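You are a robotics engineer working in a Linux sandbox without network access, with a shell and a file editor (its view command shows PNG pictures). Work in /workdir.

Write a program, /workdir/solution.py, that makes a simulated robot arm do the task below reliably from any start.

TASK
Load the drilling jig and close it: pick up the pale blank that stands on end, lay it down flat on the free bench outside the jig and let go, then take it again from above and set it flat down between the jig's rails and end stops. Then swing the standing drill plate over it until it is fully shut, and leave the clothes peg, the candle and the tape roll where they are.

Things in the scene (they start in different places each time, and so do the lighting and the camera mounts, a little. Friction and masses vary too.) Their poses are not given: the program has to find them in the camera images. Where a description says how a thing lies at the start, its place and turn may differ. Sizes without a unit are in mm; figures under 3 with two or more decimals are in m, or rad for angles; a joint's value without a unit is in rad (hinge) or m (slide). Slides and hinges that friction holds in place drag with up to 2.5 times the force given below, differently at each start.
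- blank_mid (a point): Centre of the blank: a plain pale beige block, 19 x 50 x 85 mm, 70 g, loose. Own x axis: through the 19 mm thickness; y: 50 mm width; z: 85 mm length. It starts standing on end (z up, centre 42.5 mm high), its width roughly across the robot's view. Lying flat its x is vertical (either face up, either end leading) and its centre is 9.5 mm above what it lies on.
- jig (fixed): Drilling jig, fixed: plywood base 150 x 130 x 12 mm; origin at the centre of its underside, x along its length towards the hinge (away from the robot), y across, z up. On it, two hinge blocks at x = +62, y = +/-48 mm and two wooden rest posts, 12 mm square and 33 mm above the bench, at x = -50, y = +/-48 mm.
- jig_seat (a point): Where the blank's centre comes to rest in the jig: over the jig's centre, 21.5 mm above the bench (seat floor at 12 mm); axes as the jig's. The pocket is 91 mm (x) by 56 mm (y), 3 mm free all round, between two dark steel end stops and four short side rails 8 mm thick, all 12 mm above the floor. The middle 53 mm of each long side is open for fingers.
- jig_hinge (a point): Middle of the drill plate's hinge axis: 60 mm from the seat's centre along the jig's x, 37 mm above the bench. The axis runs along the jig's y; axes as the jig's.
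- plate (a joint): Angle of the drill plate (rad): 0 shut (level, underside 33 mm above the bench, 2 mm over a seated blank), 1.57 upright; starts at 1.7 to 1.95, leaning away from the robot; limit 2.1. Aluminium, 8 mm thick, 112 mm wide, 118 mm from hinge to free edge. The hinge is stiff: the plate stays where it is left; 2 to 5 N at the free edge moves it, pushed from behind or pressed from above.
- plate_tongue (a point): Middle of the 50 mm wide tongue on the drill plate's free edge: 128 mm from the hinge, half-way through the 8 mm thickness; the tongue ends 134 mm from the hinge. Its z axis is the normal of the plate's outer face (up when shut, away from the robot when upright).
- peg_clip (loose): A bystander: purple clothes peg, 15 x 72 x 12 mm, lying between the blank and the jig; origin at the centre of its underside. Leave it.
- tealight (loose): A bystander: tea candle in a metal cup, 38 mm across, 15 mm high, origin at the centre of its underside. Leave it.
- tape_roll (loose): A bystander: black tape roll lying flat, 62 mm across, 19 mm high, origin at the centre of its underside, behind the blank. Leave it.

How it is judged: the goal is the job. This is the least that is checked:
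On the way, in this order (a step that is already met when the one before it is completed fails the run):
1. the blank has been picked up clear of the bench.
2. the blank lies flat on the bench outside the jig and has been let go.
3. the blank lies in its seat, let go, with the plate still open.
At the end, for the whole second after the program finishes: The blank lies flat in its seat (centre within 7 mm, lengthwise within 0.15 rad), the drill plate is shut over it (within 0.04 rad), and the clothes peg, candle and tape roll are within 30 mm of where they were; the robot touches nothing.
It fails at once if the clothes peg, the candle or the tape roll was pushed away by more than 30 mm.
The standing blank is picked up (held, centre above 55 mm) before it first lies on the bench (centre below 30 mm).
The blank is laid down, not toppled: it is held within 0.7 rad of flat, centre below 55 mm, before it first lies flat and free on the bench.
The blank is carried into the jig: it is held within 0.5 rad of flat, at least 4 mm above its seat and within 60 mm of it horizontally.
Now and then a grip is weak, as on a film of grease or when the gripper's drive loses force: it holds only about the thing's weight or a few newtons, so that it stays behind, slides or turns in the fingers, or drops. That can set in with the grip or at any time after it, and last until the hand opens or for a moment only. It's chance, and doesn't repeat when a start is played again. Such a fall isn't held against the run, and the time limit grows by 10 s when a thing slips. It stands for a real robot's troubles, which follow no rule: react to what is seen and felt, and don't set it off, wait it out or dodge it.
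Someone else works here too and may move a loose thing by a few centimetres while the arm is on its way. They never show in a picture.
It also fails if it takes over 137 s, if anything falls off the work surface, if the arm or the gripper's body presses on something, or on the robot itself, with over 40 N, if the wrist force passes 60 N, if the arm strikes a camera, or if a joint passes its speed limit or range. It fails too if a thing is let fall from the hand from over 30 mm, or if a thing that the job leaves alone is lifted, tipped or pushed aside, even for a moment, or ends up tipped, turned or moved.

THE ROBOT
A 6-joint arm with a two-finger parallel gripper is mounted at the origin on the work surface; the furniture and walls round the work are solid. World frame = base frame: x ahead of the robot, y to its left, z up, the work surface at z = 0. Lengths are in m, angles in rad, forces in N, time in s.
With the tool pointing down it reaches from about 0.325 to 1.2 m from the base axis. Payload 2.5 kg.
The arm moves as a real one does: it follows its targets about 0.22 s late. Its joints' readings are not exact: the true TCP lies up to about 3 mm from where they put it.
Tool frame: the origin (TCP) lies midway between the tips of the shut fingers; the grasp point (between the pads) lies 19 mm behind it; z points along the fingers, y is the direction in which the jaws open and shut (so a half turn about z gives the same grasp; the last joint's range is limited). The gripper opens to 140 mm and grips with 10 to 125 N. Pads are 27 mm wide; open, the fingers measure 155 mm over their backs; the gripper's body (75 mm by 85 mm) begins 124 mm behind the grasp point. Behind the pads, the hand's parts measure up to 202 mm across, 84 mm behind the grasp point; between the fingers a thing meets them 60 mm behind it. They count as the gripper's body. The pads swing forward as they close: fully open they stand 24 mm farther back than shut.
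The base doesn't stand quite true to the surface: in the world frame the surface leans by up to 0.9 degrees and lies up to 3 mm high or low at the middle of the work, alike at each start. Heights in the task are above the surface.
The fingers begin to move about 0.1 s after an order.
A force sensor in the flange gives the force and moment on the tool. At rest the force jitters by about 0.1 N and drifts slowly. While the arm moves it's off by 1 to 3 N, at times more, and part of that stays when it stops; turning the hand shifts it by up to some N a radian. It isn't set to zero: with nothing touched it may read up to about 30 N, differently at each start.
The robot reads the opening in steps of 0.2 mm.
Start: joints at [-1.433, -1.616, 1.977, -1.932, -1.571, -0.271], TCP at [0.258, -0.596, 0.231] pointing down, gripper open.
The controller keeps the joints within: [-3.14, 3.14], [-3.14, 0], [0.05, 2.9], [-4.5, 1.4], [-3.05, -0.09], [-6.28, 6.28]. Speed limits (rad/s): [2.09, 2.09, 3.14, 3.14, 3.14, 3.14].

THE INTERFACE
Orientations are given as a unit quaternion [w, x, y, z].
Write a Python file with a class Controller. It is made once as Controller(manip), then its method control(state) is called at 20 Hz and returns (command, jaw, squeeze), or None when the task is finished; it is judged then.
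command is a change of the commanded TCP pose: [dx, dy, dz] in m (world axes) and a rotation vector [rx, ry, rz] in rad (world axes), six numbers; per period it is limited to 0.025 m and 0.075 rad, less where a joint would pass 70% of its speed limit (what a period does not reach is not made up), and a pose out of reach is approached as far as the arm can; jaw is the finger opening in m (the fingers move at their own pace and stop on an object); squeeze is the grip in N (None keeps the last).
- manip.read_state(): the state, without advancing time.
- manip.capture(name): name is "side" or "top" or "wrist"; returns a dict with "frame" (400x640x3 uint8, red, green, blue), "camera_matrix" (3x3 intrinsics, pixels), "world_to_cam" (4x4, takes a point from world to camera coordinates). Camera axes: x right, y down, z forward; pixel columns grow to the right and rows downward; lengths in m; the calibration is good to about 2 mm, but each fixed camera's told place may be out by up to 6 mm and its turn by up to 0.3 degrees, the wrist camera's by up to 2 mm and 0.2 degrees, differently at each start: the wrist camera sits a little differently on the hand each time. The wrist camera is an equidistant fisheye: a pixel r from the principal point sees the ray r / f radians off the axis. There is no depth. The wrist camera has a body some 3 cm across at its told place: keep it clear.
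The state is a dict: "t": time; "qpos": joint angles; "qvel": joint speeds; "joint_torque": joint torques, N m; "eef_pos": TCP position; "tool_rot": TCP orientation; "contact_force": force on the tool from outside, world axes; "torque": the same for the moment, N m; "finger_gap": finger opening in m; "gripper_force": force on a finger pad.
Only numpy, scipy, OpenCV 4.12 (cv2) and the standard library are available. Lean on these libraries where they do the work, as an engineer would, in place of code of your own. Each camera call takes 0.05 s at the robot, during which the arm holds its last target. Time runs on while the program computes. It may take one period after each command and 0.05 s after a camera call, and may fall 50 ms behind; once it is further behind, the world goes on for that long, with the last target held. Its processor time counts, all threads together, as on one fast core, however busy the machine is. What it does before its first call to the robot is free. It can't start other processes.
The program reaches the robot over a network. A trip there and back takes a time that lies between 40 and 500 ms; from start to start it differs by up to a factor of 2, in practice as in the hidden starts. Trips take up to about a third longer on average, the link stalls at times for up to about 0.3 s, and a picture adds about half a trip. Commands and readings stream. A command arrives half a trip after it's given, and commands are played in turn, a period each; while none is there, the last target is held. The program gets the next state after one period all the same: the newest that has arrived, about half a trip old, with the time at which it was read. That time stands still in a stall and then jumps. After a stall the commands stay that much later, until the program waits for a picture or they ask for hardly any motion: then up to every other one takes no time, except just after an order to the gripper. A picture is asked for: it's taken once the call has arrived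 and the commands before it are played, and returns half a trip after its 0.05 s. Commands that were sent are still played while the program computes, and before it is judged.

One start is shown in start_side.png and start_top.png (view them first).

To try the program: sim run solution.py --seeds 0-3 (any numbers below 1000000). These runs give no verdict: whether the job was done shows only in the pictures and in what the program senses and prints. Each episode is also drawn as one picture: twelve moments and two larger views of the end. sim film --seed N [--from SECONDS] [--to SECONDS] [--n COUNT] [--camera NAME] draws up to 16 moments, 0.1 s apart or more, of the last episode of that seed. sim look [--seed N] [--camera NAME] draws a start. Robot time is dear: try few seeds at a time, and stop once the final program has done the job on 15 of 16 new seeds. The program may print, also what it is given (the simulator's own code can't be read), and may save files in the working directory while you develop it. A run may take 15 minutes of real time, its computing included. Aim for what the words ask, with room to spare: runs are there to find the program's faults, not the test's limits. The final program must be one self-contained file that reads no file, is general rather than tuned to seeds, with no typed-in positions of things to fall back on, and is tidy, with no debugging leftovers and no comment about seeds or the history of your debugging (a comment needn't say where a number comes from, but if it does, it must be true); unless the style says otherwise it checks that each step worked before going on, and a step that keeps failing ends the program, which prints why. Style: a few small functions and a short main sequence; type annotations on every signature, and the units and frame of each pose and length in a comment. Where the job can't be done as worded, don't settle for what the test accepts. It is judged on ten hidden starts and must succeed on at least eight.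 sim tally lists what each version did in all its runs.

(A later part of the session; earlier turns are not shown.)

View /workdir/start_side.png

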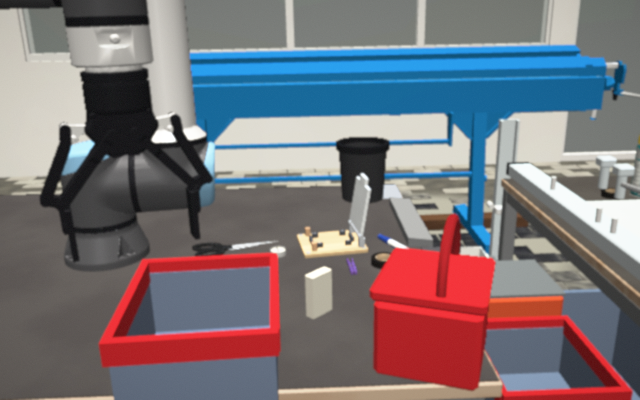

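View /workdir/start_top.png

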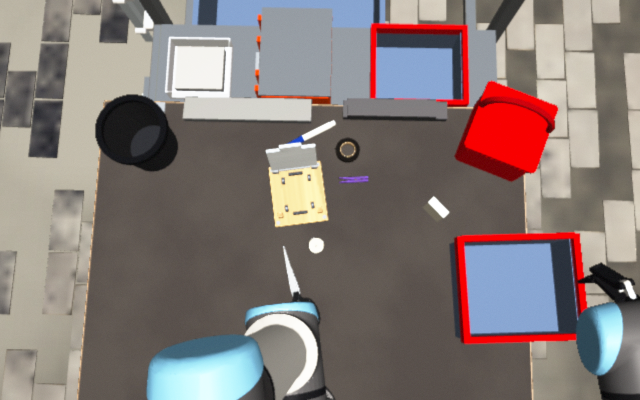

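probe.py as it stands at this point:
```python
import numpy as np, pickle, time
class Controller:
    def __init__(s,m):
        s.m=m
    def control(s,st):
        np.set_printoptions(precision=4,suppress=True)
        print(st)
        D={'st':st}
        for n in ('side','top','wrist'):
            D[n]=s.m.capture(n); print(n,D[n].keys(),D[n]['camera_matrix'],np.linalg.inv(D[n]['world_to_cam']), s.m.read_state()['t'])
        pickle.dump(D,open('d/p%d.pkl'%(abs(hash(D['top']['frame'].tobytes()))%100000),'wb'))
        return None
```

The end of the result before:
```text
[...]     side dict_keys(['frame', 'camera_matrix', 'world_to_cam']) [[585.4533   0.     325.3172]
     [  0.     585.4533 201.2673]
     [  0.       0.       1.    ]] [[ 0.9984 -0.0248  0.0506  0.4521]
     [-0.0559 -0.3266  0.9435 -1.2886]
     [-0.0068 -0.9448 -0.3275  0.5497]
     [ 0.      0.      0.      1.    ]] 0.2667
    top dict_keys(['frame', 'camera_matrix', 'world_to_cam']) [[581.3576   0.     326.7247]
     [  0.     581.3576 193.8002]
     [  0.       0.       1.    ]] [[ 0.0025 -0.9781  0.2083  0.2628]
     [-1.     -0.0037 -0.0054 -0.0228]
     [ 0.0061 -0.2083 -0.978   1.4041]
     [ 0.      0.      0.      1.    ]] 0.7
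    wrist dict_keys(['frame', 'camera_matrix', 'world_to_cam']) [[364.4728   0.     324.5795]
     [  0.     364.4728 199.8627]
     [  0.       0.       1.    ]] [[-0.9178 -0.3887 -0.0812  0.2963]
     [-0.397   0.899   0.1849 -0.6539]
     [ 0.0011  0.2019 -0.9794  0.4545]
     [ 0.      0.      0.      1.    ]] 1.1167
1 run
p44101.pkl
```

```bash
cd /workdir; cat > t0.py <<'E'
import pickle,numpy as np,cv2
np.set_printoptions(precision=3,suppress=True)
D=pickle.load(open('d/p44101.pkl','rb'))
for n in ('side','top'):
    cv2.imwrite(f'{n}.png',cv2.resize(D[n]['frame'][...,::-1],None,fx=2.5,fy=2.5,interpolation=cv2.INTER_CUBIC))
E
python3 t0.py
```

View /workdir/side.png

View /workdir/top.png

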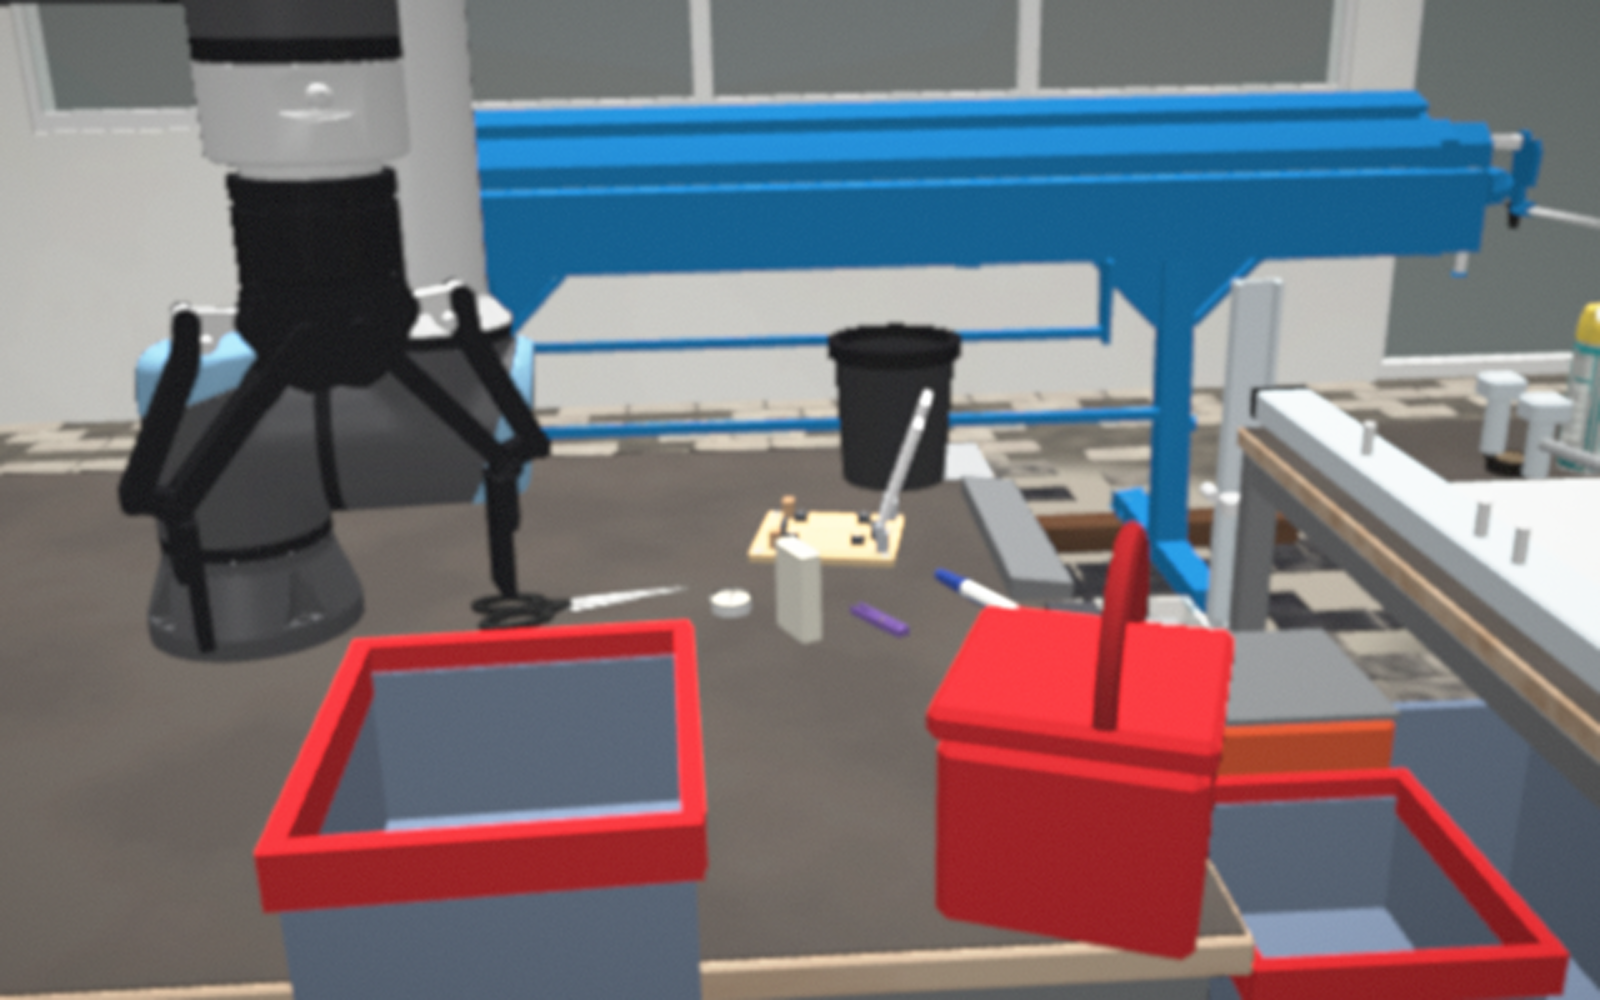

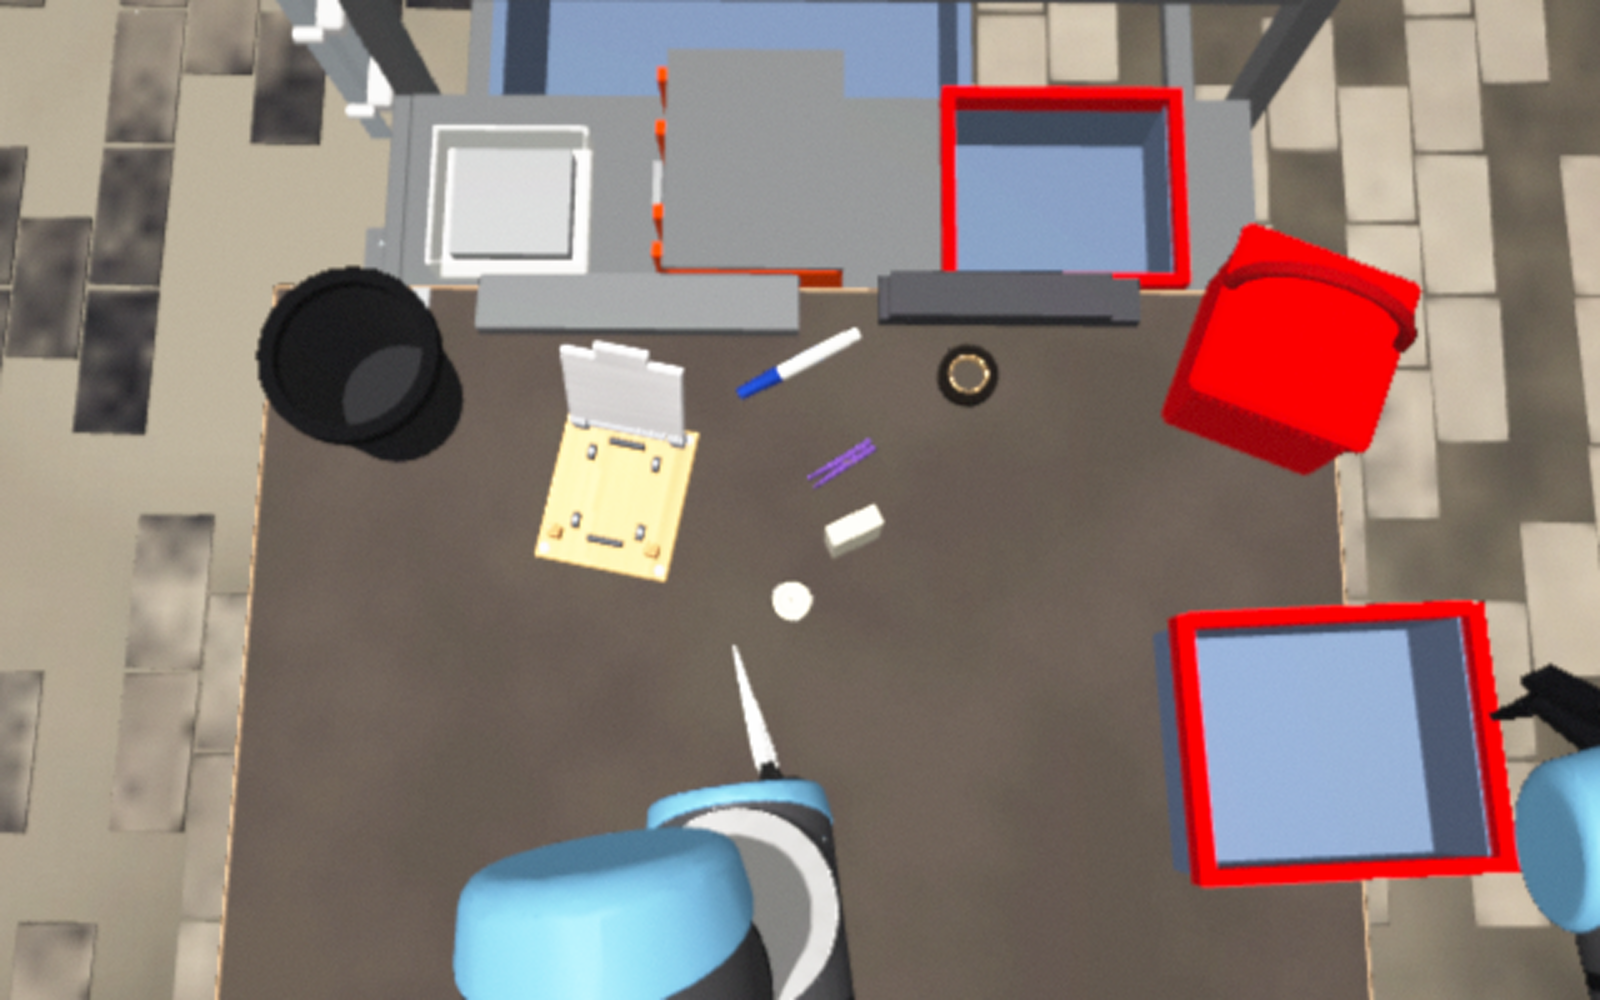

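```bash
cd /workdir; cat > t0.py <<'E'
import pickle,numpy as np,cv2
np.set_printoptions(precision=3,suppress=True)
D=pickle.load(open('d/p44101.pkl','rb'))
def ray(n,p):
    T=np.linalg.inv(D[n]['world_to_cam']);d=T[:3,:3]@np.linalg.solve(D[n]['camera_matrix'],[p[0]/2.5,p[1]/2.5,1]);return T[:3,3],d/np.linalg.norm(d)
def tri(a,b):
    o,d=ray('side',a);p,e=ray('top',b);s=np.linalg.lstsq(np.c_[d,-e],p-o,rcond=None)[0];return o+s[0]*d,p+s[1]*e
def gp(b,z=0):
    o,d=ray('top',b);return o+d*(z-o[2])/d[2]
print('basket corner',tri((985,610),(1190,385)));print('handle',tri((1132,522),(1325,265)))
print('bin',tri((692,622),(1172,615)));print('bucket',tri((895,345),(350,355)))
print('blank',tri((797,547),(853,525)));print('tongue',tri((927,395),(620,348)))
print('rail',tri((965,480),(477,328)))
for n,p in dict(jig=(617,495),edge=(850,290),candle=(792,600),sc=(735,645),tape=(968,375),basket=(1165,415),bin=(1155,635)).items():print(n,gp(p))
o,d=ray('side',(1245,430))
for y in (0,.2,.4,.6): print(o+d*(y-o[1])/d[1])
o,d=ray('side',(1600,740))
for y in (-.6,-.4,-.2): print(o+d*(y-o[1])/d[1])
from scipy.spatial.transform import Rotation as R
st=D['st'];Rt=R.from_quat(st['tool_rot'],scalar_first=True).as_matrix();T=np.linalg.inv(D['wrist']['world_to_cam'])
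print(Rt.T@(T[:3,3]-st['eef_pos']),Rt.T@T[:3,:3])
def fk(q):
    T=np.diag([-1.,-1,1,1])
    for qi,d,a,al in zip(q,[.1807,0,0,.17415,.11985,.11655],[0,-.6127,-.57155,0,0,0],[np.pi/2,0,0,np.pi/2,-np.pi/2,0]):
        c,s,ca,sa=np.cos(qi),np.sin(qi),np.cos(al),np.sin(al)
        T=T@np.array([[c,-s*ca,s*sa,a*c],[s,c*ca,-c*sa,a*s],[0,sa,ca,d],[0,0,0,1]])
    return T
print(fk(st['qpos']),st['eef_pos'])
E
python3 t0.py
```

```text
basket corner (array([ 0.62 , -0.364,  0.148]), array([ 0.623, -0.365,  0.149]))
handle (array([ 0.692, -0.456,  0.243]), array([ 0.7  , -0.457,  0.247]))
bin (array([ 0.417, -0.342,  0.135]), array([ 0.417, -0.342,  0.135]))
bucket (array([0.639, 0.385, 0.162]), array([0.643, 0.385, 0.164]))
blank (array([ 0.503, -0.064,  0.083]), array([ 0.506, -0.064,  0.084]))
tongue (array([0.646, 0.146, 0.165]), array([0.65 , 0.145, 0.167]))
rail (array([0.714, 0.308, 0.019]), array([0.716, 0.308, 0.02 ]))
jig [0.551 0.166 0.   ]
edge [ 0.764 -0.064  0.   ]
candle [ 0.447 -0.007  0.   ]
sc [0.403 0.048 0.   ]
tape [ 0.675 -0.182  0.   ]
basket [ 0.634 -0.378  0.   ]
bin [ 0.414 -0.358  0.   ]
[0.925 0.    0.164]
[0.999 0.2   0.104]
[1.072 0.4   0.044]
[ 1.145  0.6   -0.015]
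[ 0.919 -0.6    0.162]
[ 1.054 -0.4    0.05 ]
[ 1.19  -0.2   -0.063]
[ 0.068 -0.012 -0.223] [[-0.001 -0.979 -0.202]
 [ 1.    -0.001  0.001]
 [-0.001 -0.202  0.979]]
[[-0.918 -0.398 -0.     0.259]
 [-0.398  0.918  0.    -0.597]
 [-0.     0.    -1.     0.474]
 [ 0.     0.     0.     1.   ]] [ 0.258 -0.596  0.231]
```

```bash
cd /workdir; for s in $(seq 8 31); do sim look --seed $s --camera top >/dev/null; done; python3 -c "
import cv2,numpy as np
I=[cv2.imread(f'pics/look_{i}.png')[80:300,140:540] for i in range(11,35)]
cv2.imwrite('m.png',np.vstack([np.hstack(I[i:i+4]) for i in range(0,24,4)]))"; sim tally
```

View /workdir/m.png

```text
version 1, probe.py: 1 runs, on seeds 0; peak wrist force 0 N, highest fall 0 mm, largest shift of a thing to be left alone 0 mm
The program as it stands hasn't run.
```

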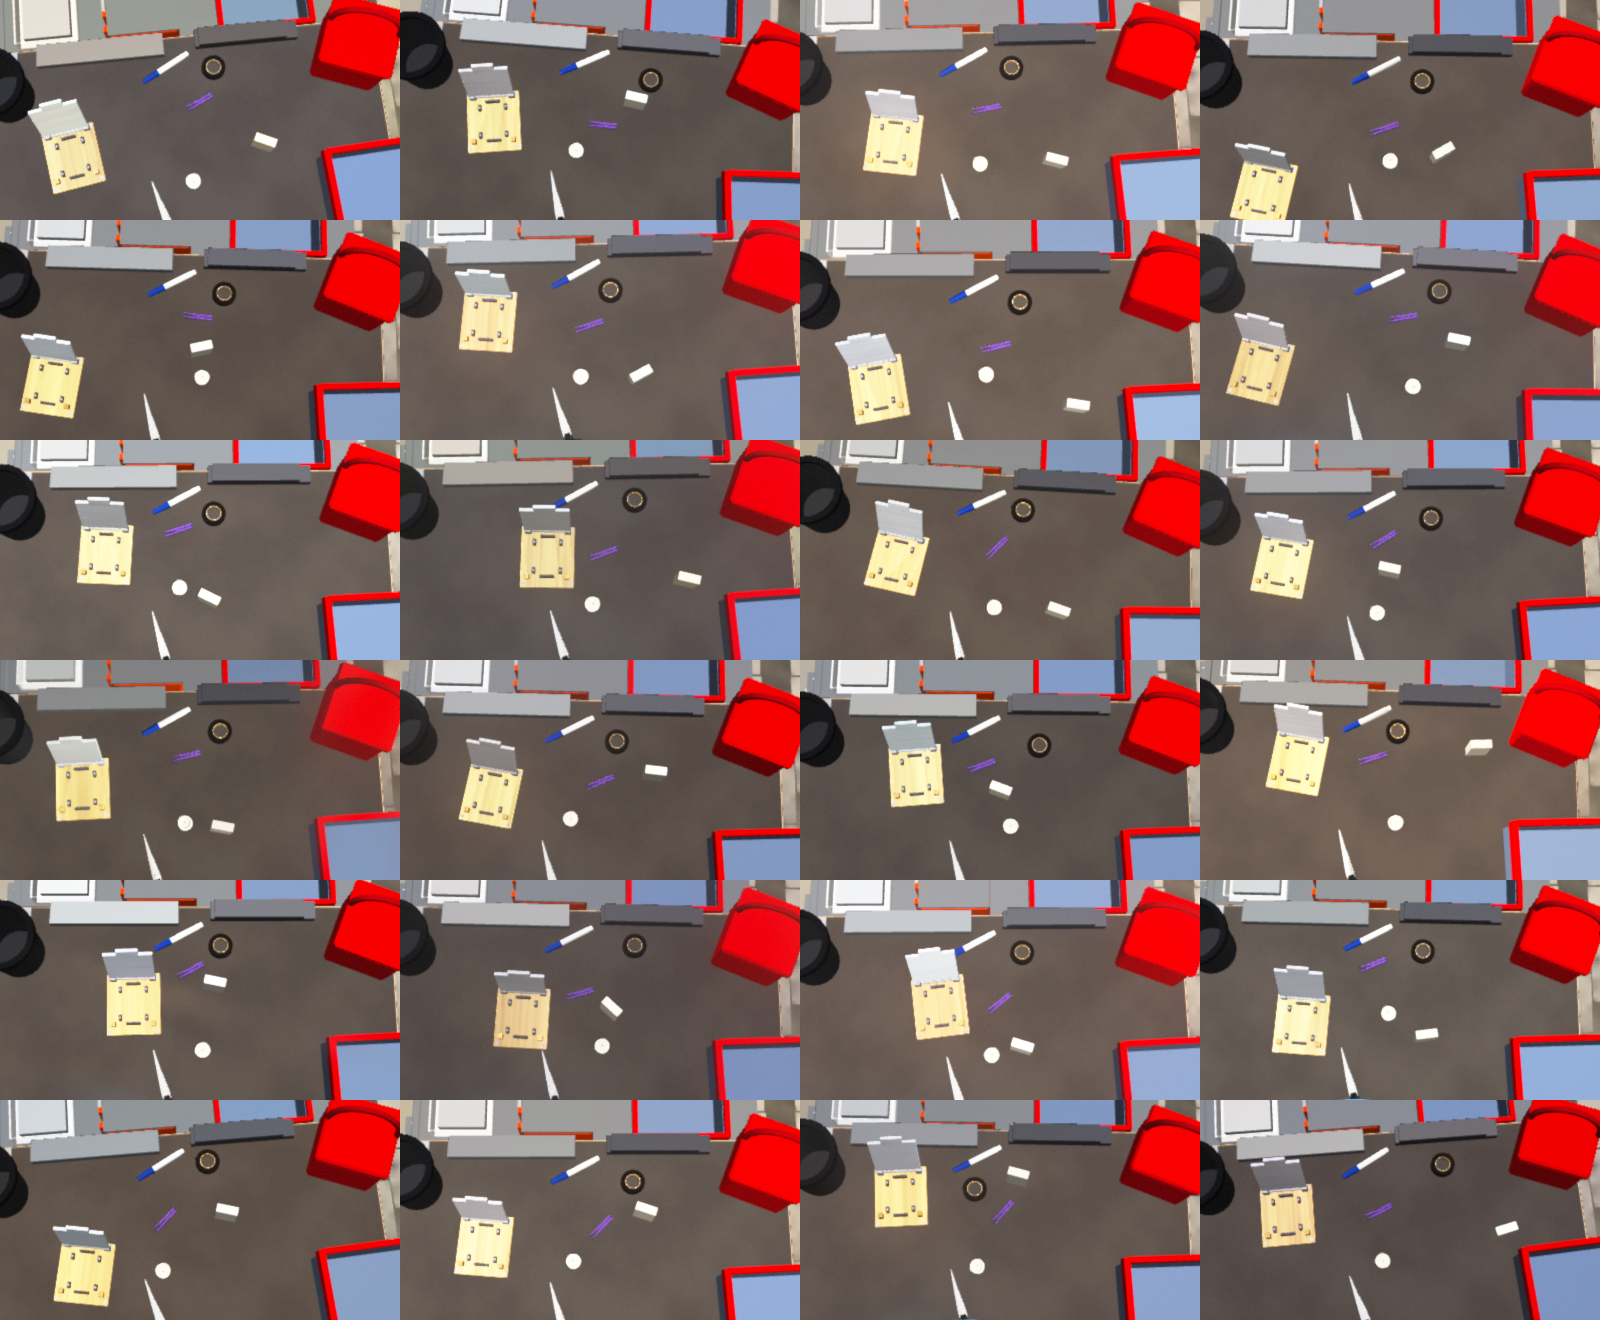

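```bash
cd /workdir; cat > probe.py <<'E'
import numpy as np, pickle
from scipy.spatial.transform import Rotation as R
def rot(h,l): return R.from_euler('ZY',[h,-l])*R.from_euler('y',np.pi)
class Controller:
    def __init__(s,m):
        s.m=m; s.g=s.run(); s.jaw=.14; s.D={}; s.log=[]
    def control(s,st):
        s.st=st; s.log.append(st)
        return next(s.g,None)
    def wait(s,t):
        for _ in range(int(t*20)): yield np.zeros(6),s.jaw,40
    def go(s,p,v=.25):
        p=np.array(p,float);a=s.p.copy();d=p-a
        n=int(20*max(np.linalg.norm(d[:3])/v,np.linalg.norm(d[3:])/1.2)*1.57)+4
        for i in range(1,n+1):
            q=a+d*(1-np.cos(np.pi*i/n))/2
            c=np.r_[q[:3]-s.p[:3],(rot(*q[3:])*rot(*s.p[3:]).inv()).as_rotvec()];s.p=q
            yield c,s.jaw,40
    def snap(s,n):
        yield from s.wait(.5)
        s.D[n]=s.m.capture('wrist'); st=s.m.read_state(); s.D[n]['st']=st
        print(n,round(st['t'],2),(st['eef_pos']-s.p[:3])*1000,(R.from_quat(st['tool_rot'],scalar_first=True)*rot(*s.p[3:]).inv()).as_rotvec(),st['finger_gap'],st['gripper_force'],st['contact_force'],st['qpos'])
    def touch(s,z):
        yield from s.wait(.6)
        f0=s.st['contact_force']
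        while s.p[2]>z and s.st['contact_force'][2]-f0[2]<4:
            s.p[2]-=.0002; yield np.array([0,0,-.0002,0,0,0]),s.jaw,40
        for i in range(14):
            print('  ',round(s.st['t'],2),round(s.p[2]*1000,2),round(s.st['eef_pos'][2]*1000,2),s.st['contact_force']-f0); yield np.zeros(6),s.jaw,40
    def run(s):
        np.set_printoptions(precision=3,suppress=True)
        r=R.from_quat(s.st['tool_rot'],scalar_first=True).as_matrix()
        s.p=np.r_[s.st['eef_pos'],np.arctan2(-r[1,0],-r[0,0]),0]
        yield from s.go([.48,-.06,.23,.42,0]); yield from s.snap('b_high')
        yield from s.go([.55,.166,.20,-.17,0]); yield from s.snap('j_high')
        s.jaw=.075
        yield from s.go([.53,.169,.08,-.17,0]); yield from s.snap('j_low')
        yield from s.go([.50,.15,.20,-.17,0])
        s.jaw=.085
        l=-np.radians(35);h=.42; u=np.array([np.cos(h),np.sin(h),0])
        g=np.array([.5045,-.064,.032])+.005*u; ax=rot(h,l).apply([0,0,1])
        yield from s.go([*(g-.13*ax),h,0])
        yield from s.go([*(g-.09*ax),h,l]); yield from s.snap('pre')
        yield from s.go([*g,h,l],.1); yield from s.snap('at')
        s.jaw=0; yield from s.wait(1); yield from s.snap('grip')
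        yield from s.go([*(g+[0,0,.035]),h,l]); yield from s.snap('lift')
        yield from s.go([.44,-.2,.07,np.pi,0]); yield from s.snap('up')
        yield from s.go([.44,-.2,.05,np.pi,l+np.pi/2]); yield from s.snap('flat')
        yield from s.go([.44,-.2,.024,np.pi,l+np.pi/2]); yield from s.touch(0.005)
        s.jaw=.075; yield from s.wait(.6); yield from s.snap('rel')
        yield from s.go([.47,-.2,.08,np.pi,l+np.pi/2])
        yield from s.go([.45,-.2,.08,np.pi,0]); yield from s.snap('pre2')
        yield from s.go([.45,-.2,.014,np.pi,0]);yield from s.touch(-.008);yield from s.go(s.p+[0,0,.006,0,0]); yield from s.snap('at2')
        s.jaw=0; yield from s.wait(1)
        yield from s.go([.45,-.2,.06,np.pi,0]); yield from s.snap('lift2')
        yield from s.go([.45,-.1,.06,-.17,0])
        yield from s.go([.551,.166,.06,-.17,0]);yield from s.snap('over')
        yield from s.go([.551,.166,.036,-.17,0]);yield from s.snap('over2')
        pickle.dump((s.D,s.log),open('d/x0.pkl','wb'))
E
sed -i 's/np.pi,0\]); yield from s.snap(.up.)/np.pi,0]); yield from s.snap("up")/' probe.py; sim run probe.py --seeds 0
```

```text
seed 0: ran (56.4 s)
  peaks (forces smoothed over 0.04 s; joint_speed as a share of its limit): {'wrist_N': 44.73, 'joint_speed': 0.5}
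  printed:
    b_high 4.61 [-0.001 -0.03   0.011] [-0.  0.  0.] 0.140063 0.0 [ 15.561   1.702 -23.96 ] [-0.492 -1.93   2.222 -1.863 -1.571  2.229]
    j_high 7.21 [ 0.003 -0.038  0.001] [-0.  0.  0.] 0.140063 0.0 [ 12.459  -3.626 -23.686] [-0.015 -1.73   2.136 -1.977 -1.571  3.297]
    j_low 9.11 [ 0.031 -0.008  0.049] [ 0.  0. -0.] 0.074987 0.0 [ 12.736  -3.77  -23.384] [-0.009 -1.638  2.302 -2.235 -1.571  3.302]
    pre 13.4 [ 0.013 -0.013  0.022] [ 0. -0. -0.] 0.085085 0.0 [ 13.608   0.985 -28.159] [-0.177 -1.331  1.916 -1.631 -1.899  2.633]
    at 15.94 [ 0.032 -0.013  0.034] [ 0. -0. -0.] 0.085085 0.0 [ 14.121   1.346 -28.482] [-0.22  -1.318  2.067 -1.807 -1.92   2.594]
    grip 17.9 [ 0.224 -0.113  0.287] [-0. -0.  0.] 0.047685 39.48447722563287 [ 14.069   1.815 -22.244] [-0.22  -1.319  2.066 -1.807 -1.921  2.594]
    lift 19.23 [-0.004 -0.016 -0.044] [ 0.  0. -0.] 0.047685 39.62484402974951 [ 14.184   1.16  -29.199] [-0.22  -1.361  2.042 -1.74  -1.92   2.594]
    up 23.98 [-0.011  0.028 -0.014] [ 0.  0. -0.] 0.047685 39.6425088858814 [ -3.528   9.638 -24.369] [-0.795 -1.766  2.43  -2.235 -1.571 -0.795]
    flat 26.35 [ 0.001  0.011 -0.029] [ 0.    -0.001 -0.   ] 0.047685 39.652631368953735 [ -0.73    9.523 -16.598] [-0.496 -1.151  1.903 -1.425 -1.971 -0.301]
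       29.95 13.4 16.16 [-1.575  0.483  4.534]
       30.0 13.4 16.02 [-1.81   0.604  5.89 ]
       30.05 13.4 15.87 [-2.069  0.94   8.125]
       30.1 13.4 15.76 [-2.012  1.226 12.042]
       30.13 13.4 15.71 [-2.177  1.839 14.195]
       30.15 13.4 15.66 [-2.097  1.96  15.547]
       30.15 13.4 15.66 [-2.097  1.96  15.547]
       30.15 13.4 15.66 [-2.097  1.96  15.547]
       30.32 13.4 15.44 [-1.906  4.46  27.37 ]
       30.4 13.4 15.33 [-1.656  5.64  32.748]
       30.43 13.4 15.31 [-1.65   5.736 35.12 ]
       30.5 13.4 15.21 [-1.453  6.905 39.26 ]
       30.55 13.4 15.17 [-1.688  6.924 41.298]
       30.6 13.4 15.17 [-1.617  7.33  42.944]
    rel 32.29 [ 0.002 -0.016  0.008] [-0.  0. -0.] 0.074987 0.0 [ -0.314   9.828 -15.664] [-0.496 -1.106  1.919 -1.486 -1.971 -0.301]
    pre2 35.33 [0.015 0.002 0.005] [ 0.  0. -0.] 0.074987 0.0 [ -3.121   9.757 -24.017] [-0.779 -1.761  2.405 -2.214 -1.571 -0.779]
       42.03 -8.0 -6.08 [-0.258 -0.017 -0.05 ]
       42.08 -8.0 -6.23 [-0.159  0.257 -0.149]
       42.12 -8.0 -6.42 [-0.046 -0.003 -0.178]
       42.17 -8.0 -6.64 [ 0.192 -0.132 -0.109]
       42.23 -8.0 -6.83 [ 0.166  0.087 -0.172]
       42.28 -8.0 -7.09 [-0.072 -0.164 -0.093]
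       42.33 -8.0 -7.28 [-0.385 -0.508 -0.106]
       42.38 -8.0 -7.45 [-0.887  0.026  2.028]
       42.42 -8.0 -7.55 [-2.52   1.414  6.12 ]
       42.48 -8.0 -7.6 [-4.345  3.15  11.279]
       42.53 -8.0 -7.6 [-5.934  4.189 14.023]
       42.58 -8.0 -7.65 [-6.553  4.7   15.844]
       42.62 -8.0 -7.66 [-7.094  4.771 16.56 ]
       42.68 -8.0 -7.64 [-7.296  5.054 17.345]
    at2 43.87 [ 0.031 -0.059  0.034] [-0. -0. -0.] 0.074987 0.0 [ -3.886   9.689 -23.73 ] [-0.779 -1.619  2.484 -2.437 -1.571 -0.779]
    lift2 46.35 [-0.017  0.022 -0.063] [ 0.  0. -0.] 0.048059 39.92522120475769 [ -3.699   9.581 -24.447] [-0.779 -1.731  2.426 -2.266 -1.571 -0.779]
    over 53.72 [-0.07  -0.077 -0.024] [ 0.  0. -0.] 0.048059 39.862995743751526 [ 12.664  -3.654 -24.283] [-0.015 -1.576  2.289 -2.284 -1.571  3.297]
    over2 54.98 [-0.038 -0.007  0.033] [ 0.  0. -0.] 0.048059 39.8635858297348 [ 12.866  -3.234 -23.882] [-0.015 -1.541  2.31  -2.34  -1.571  3.297]
seed 0 drawn, picture: /workdir/pics/film_2_0.png
1 run
```

```bash
cd /workdir; python3 -c "
import cv2,numpy as np,pickle
D,log=pickle.load(open('d/x0.pkl','rb'))
I=[]
for n,v in D.items():
    f=v['frame'][...,::-1].copy();cv2.putText(f,n,(5,20),0,.7,(0,255,0),2);I.append(f)
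I.append(I[0]*0)
cv2.imwrite('m.png',np.vstack([np.hstack(I[i:i+2]) for i in range(0,8,2)]))
cv2.imwrite('m2.png',np.vstack([np.hstack(I[i:i+2]) for i in range(8,16,2)]))
cv2.imwrite('m3.png',cv2.resize(D['j_low']['frame'][...,::-1],None,fx=2.5,fy=2.5,interpolation=cv2.INTER_CUBIC))
"
```

View /workdir/m.png

View /workdir/m2.png

View /workdir/m3.png

View /workdir/pics/film_2_0.png

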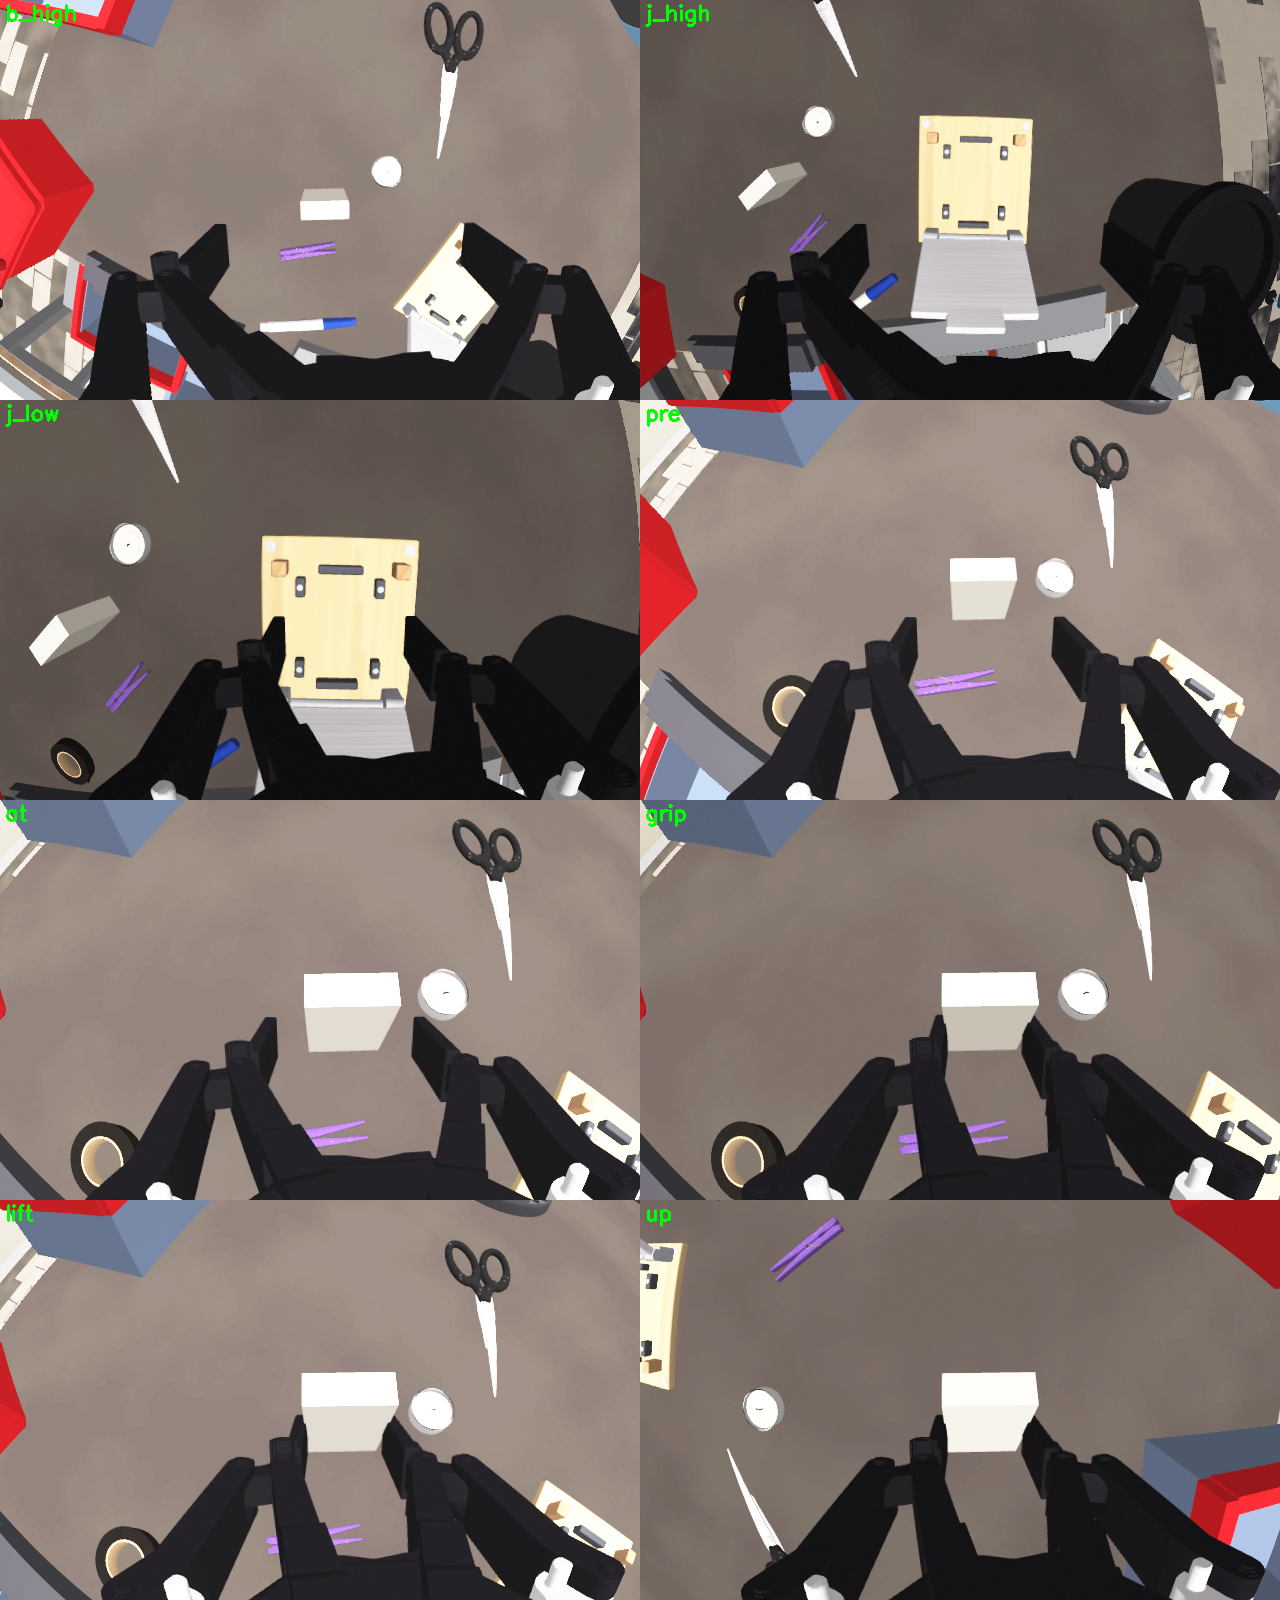

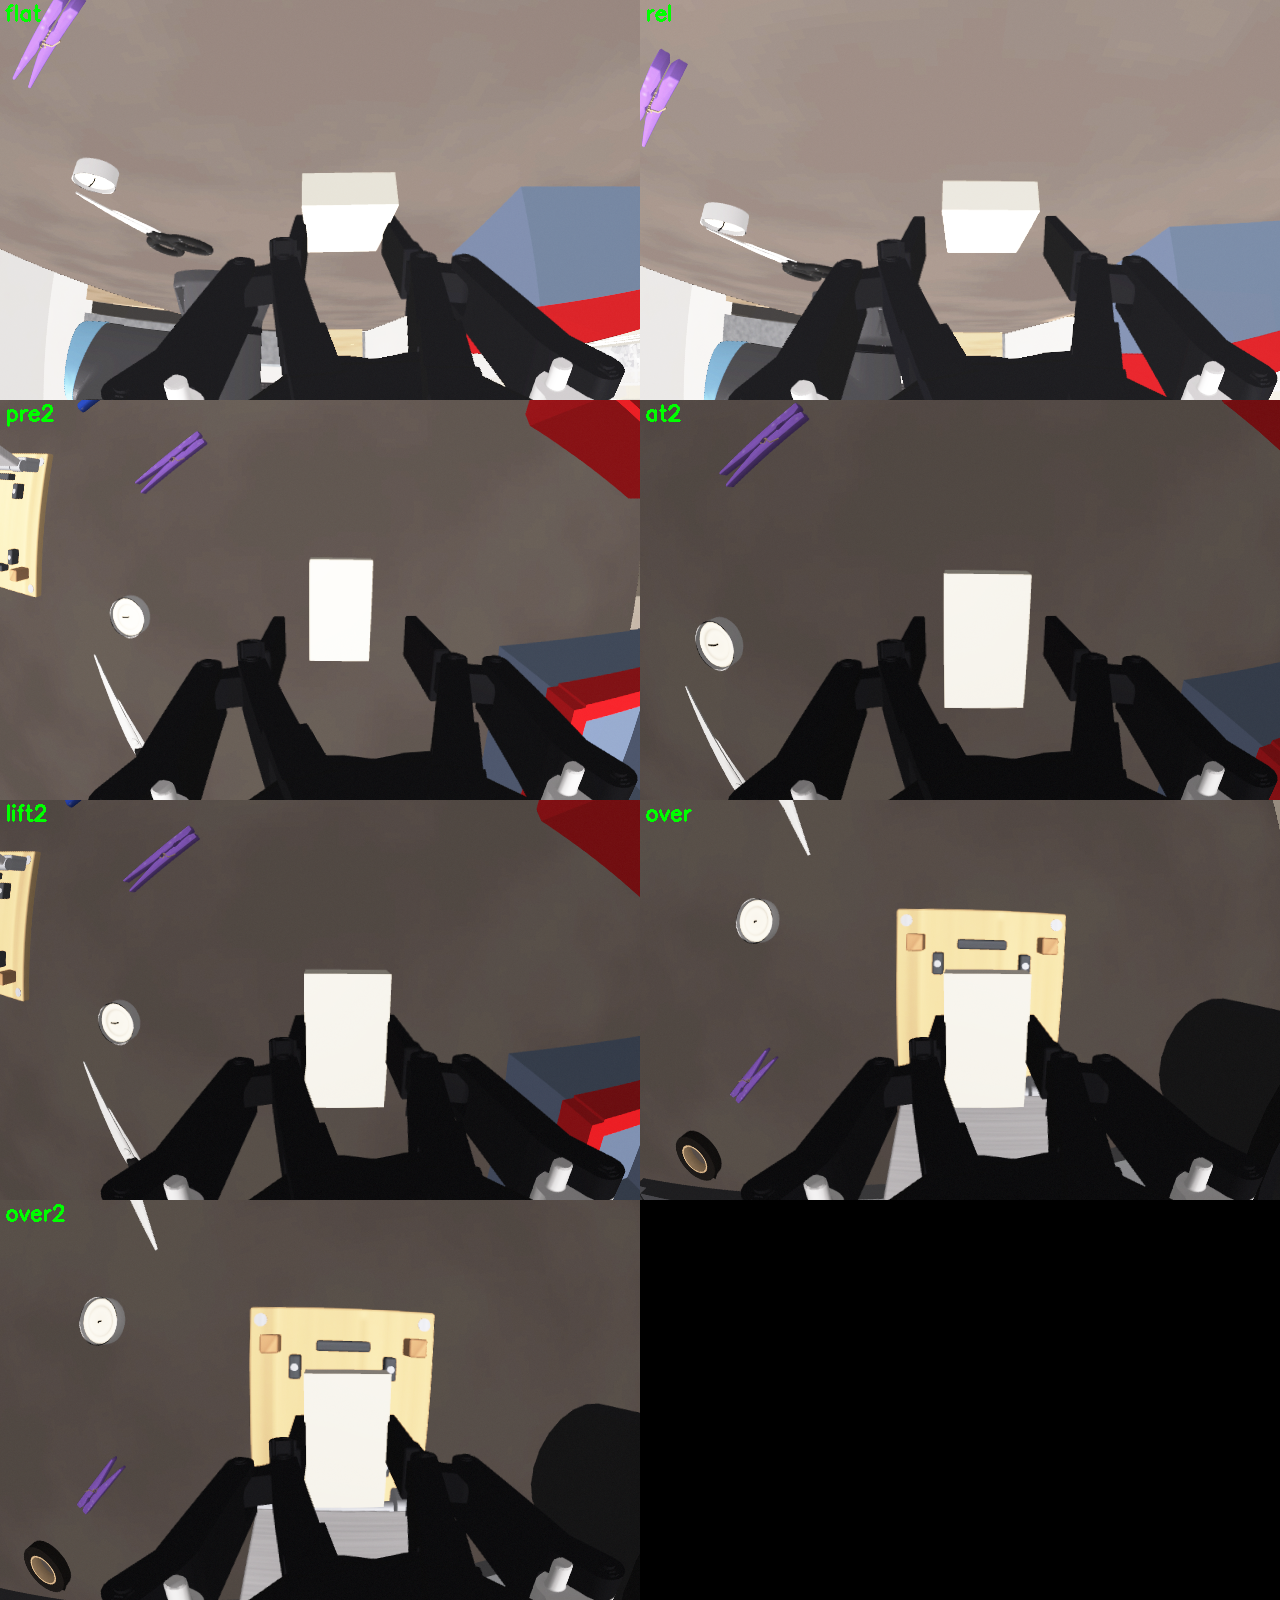

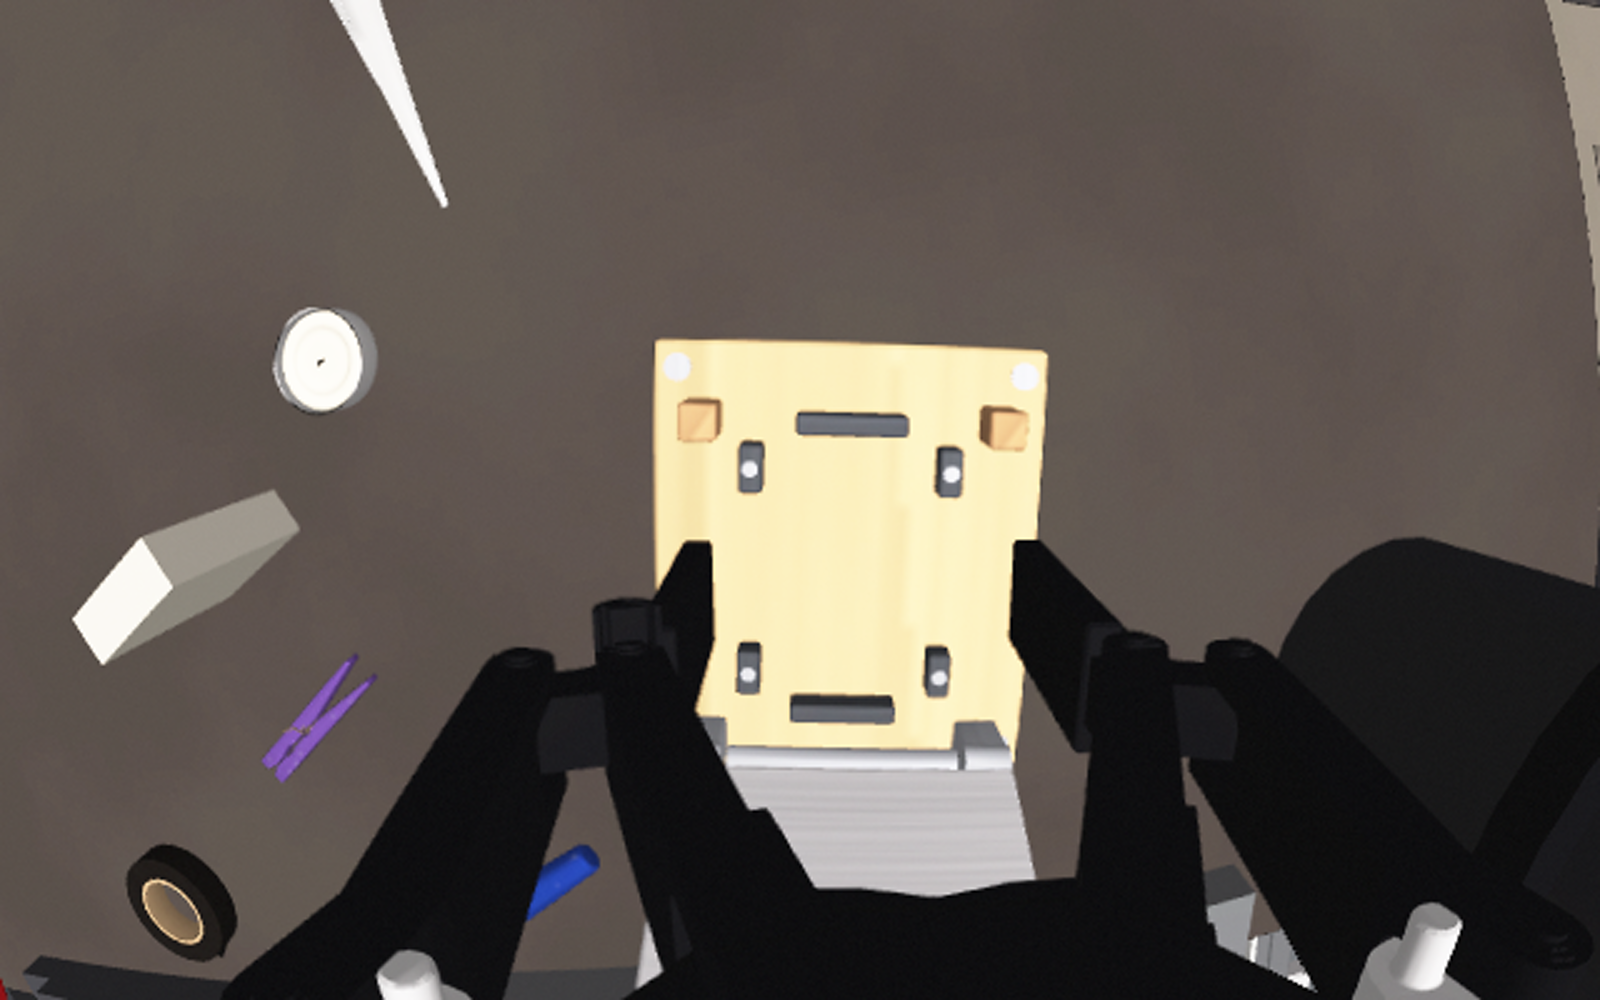

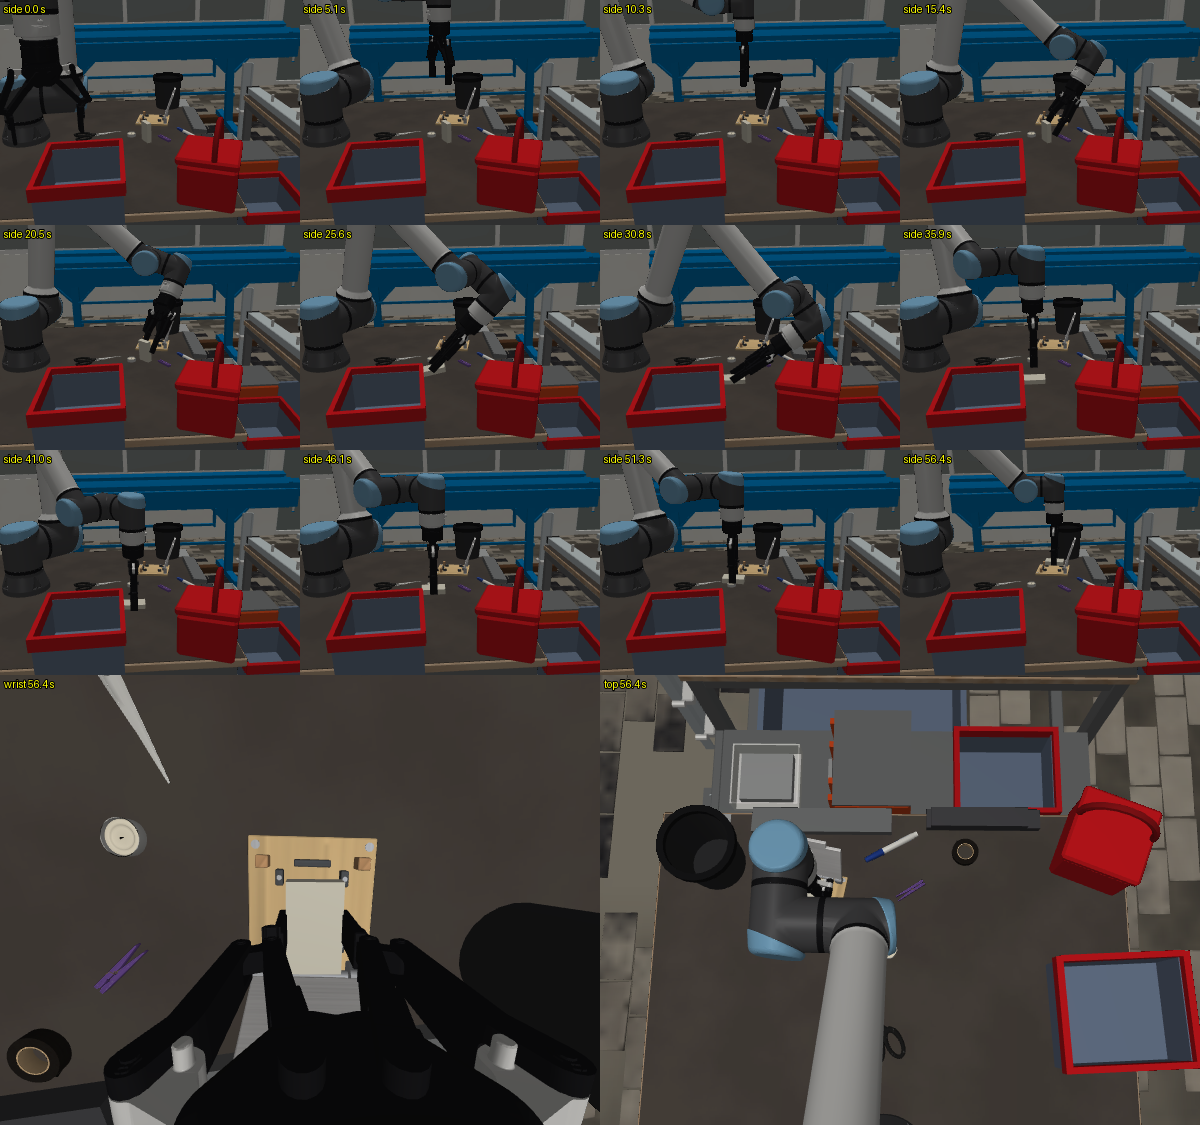

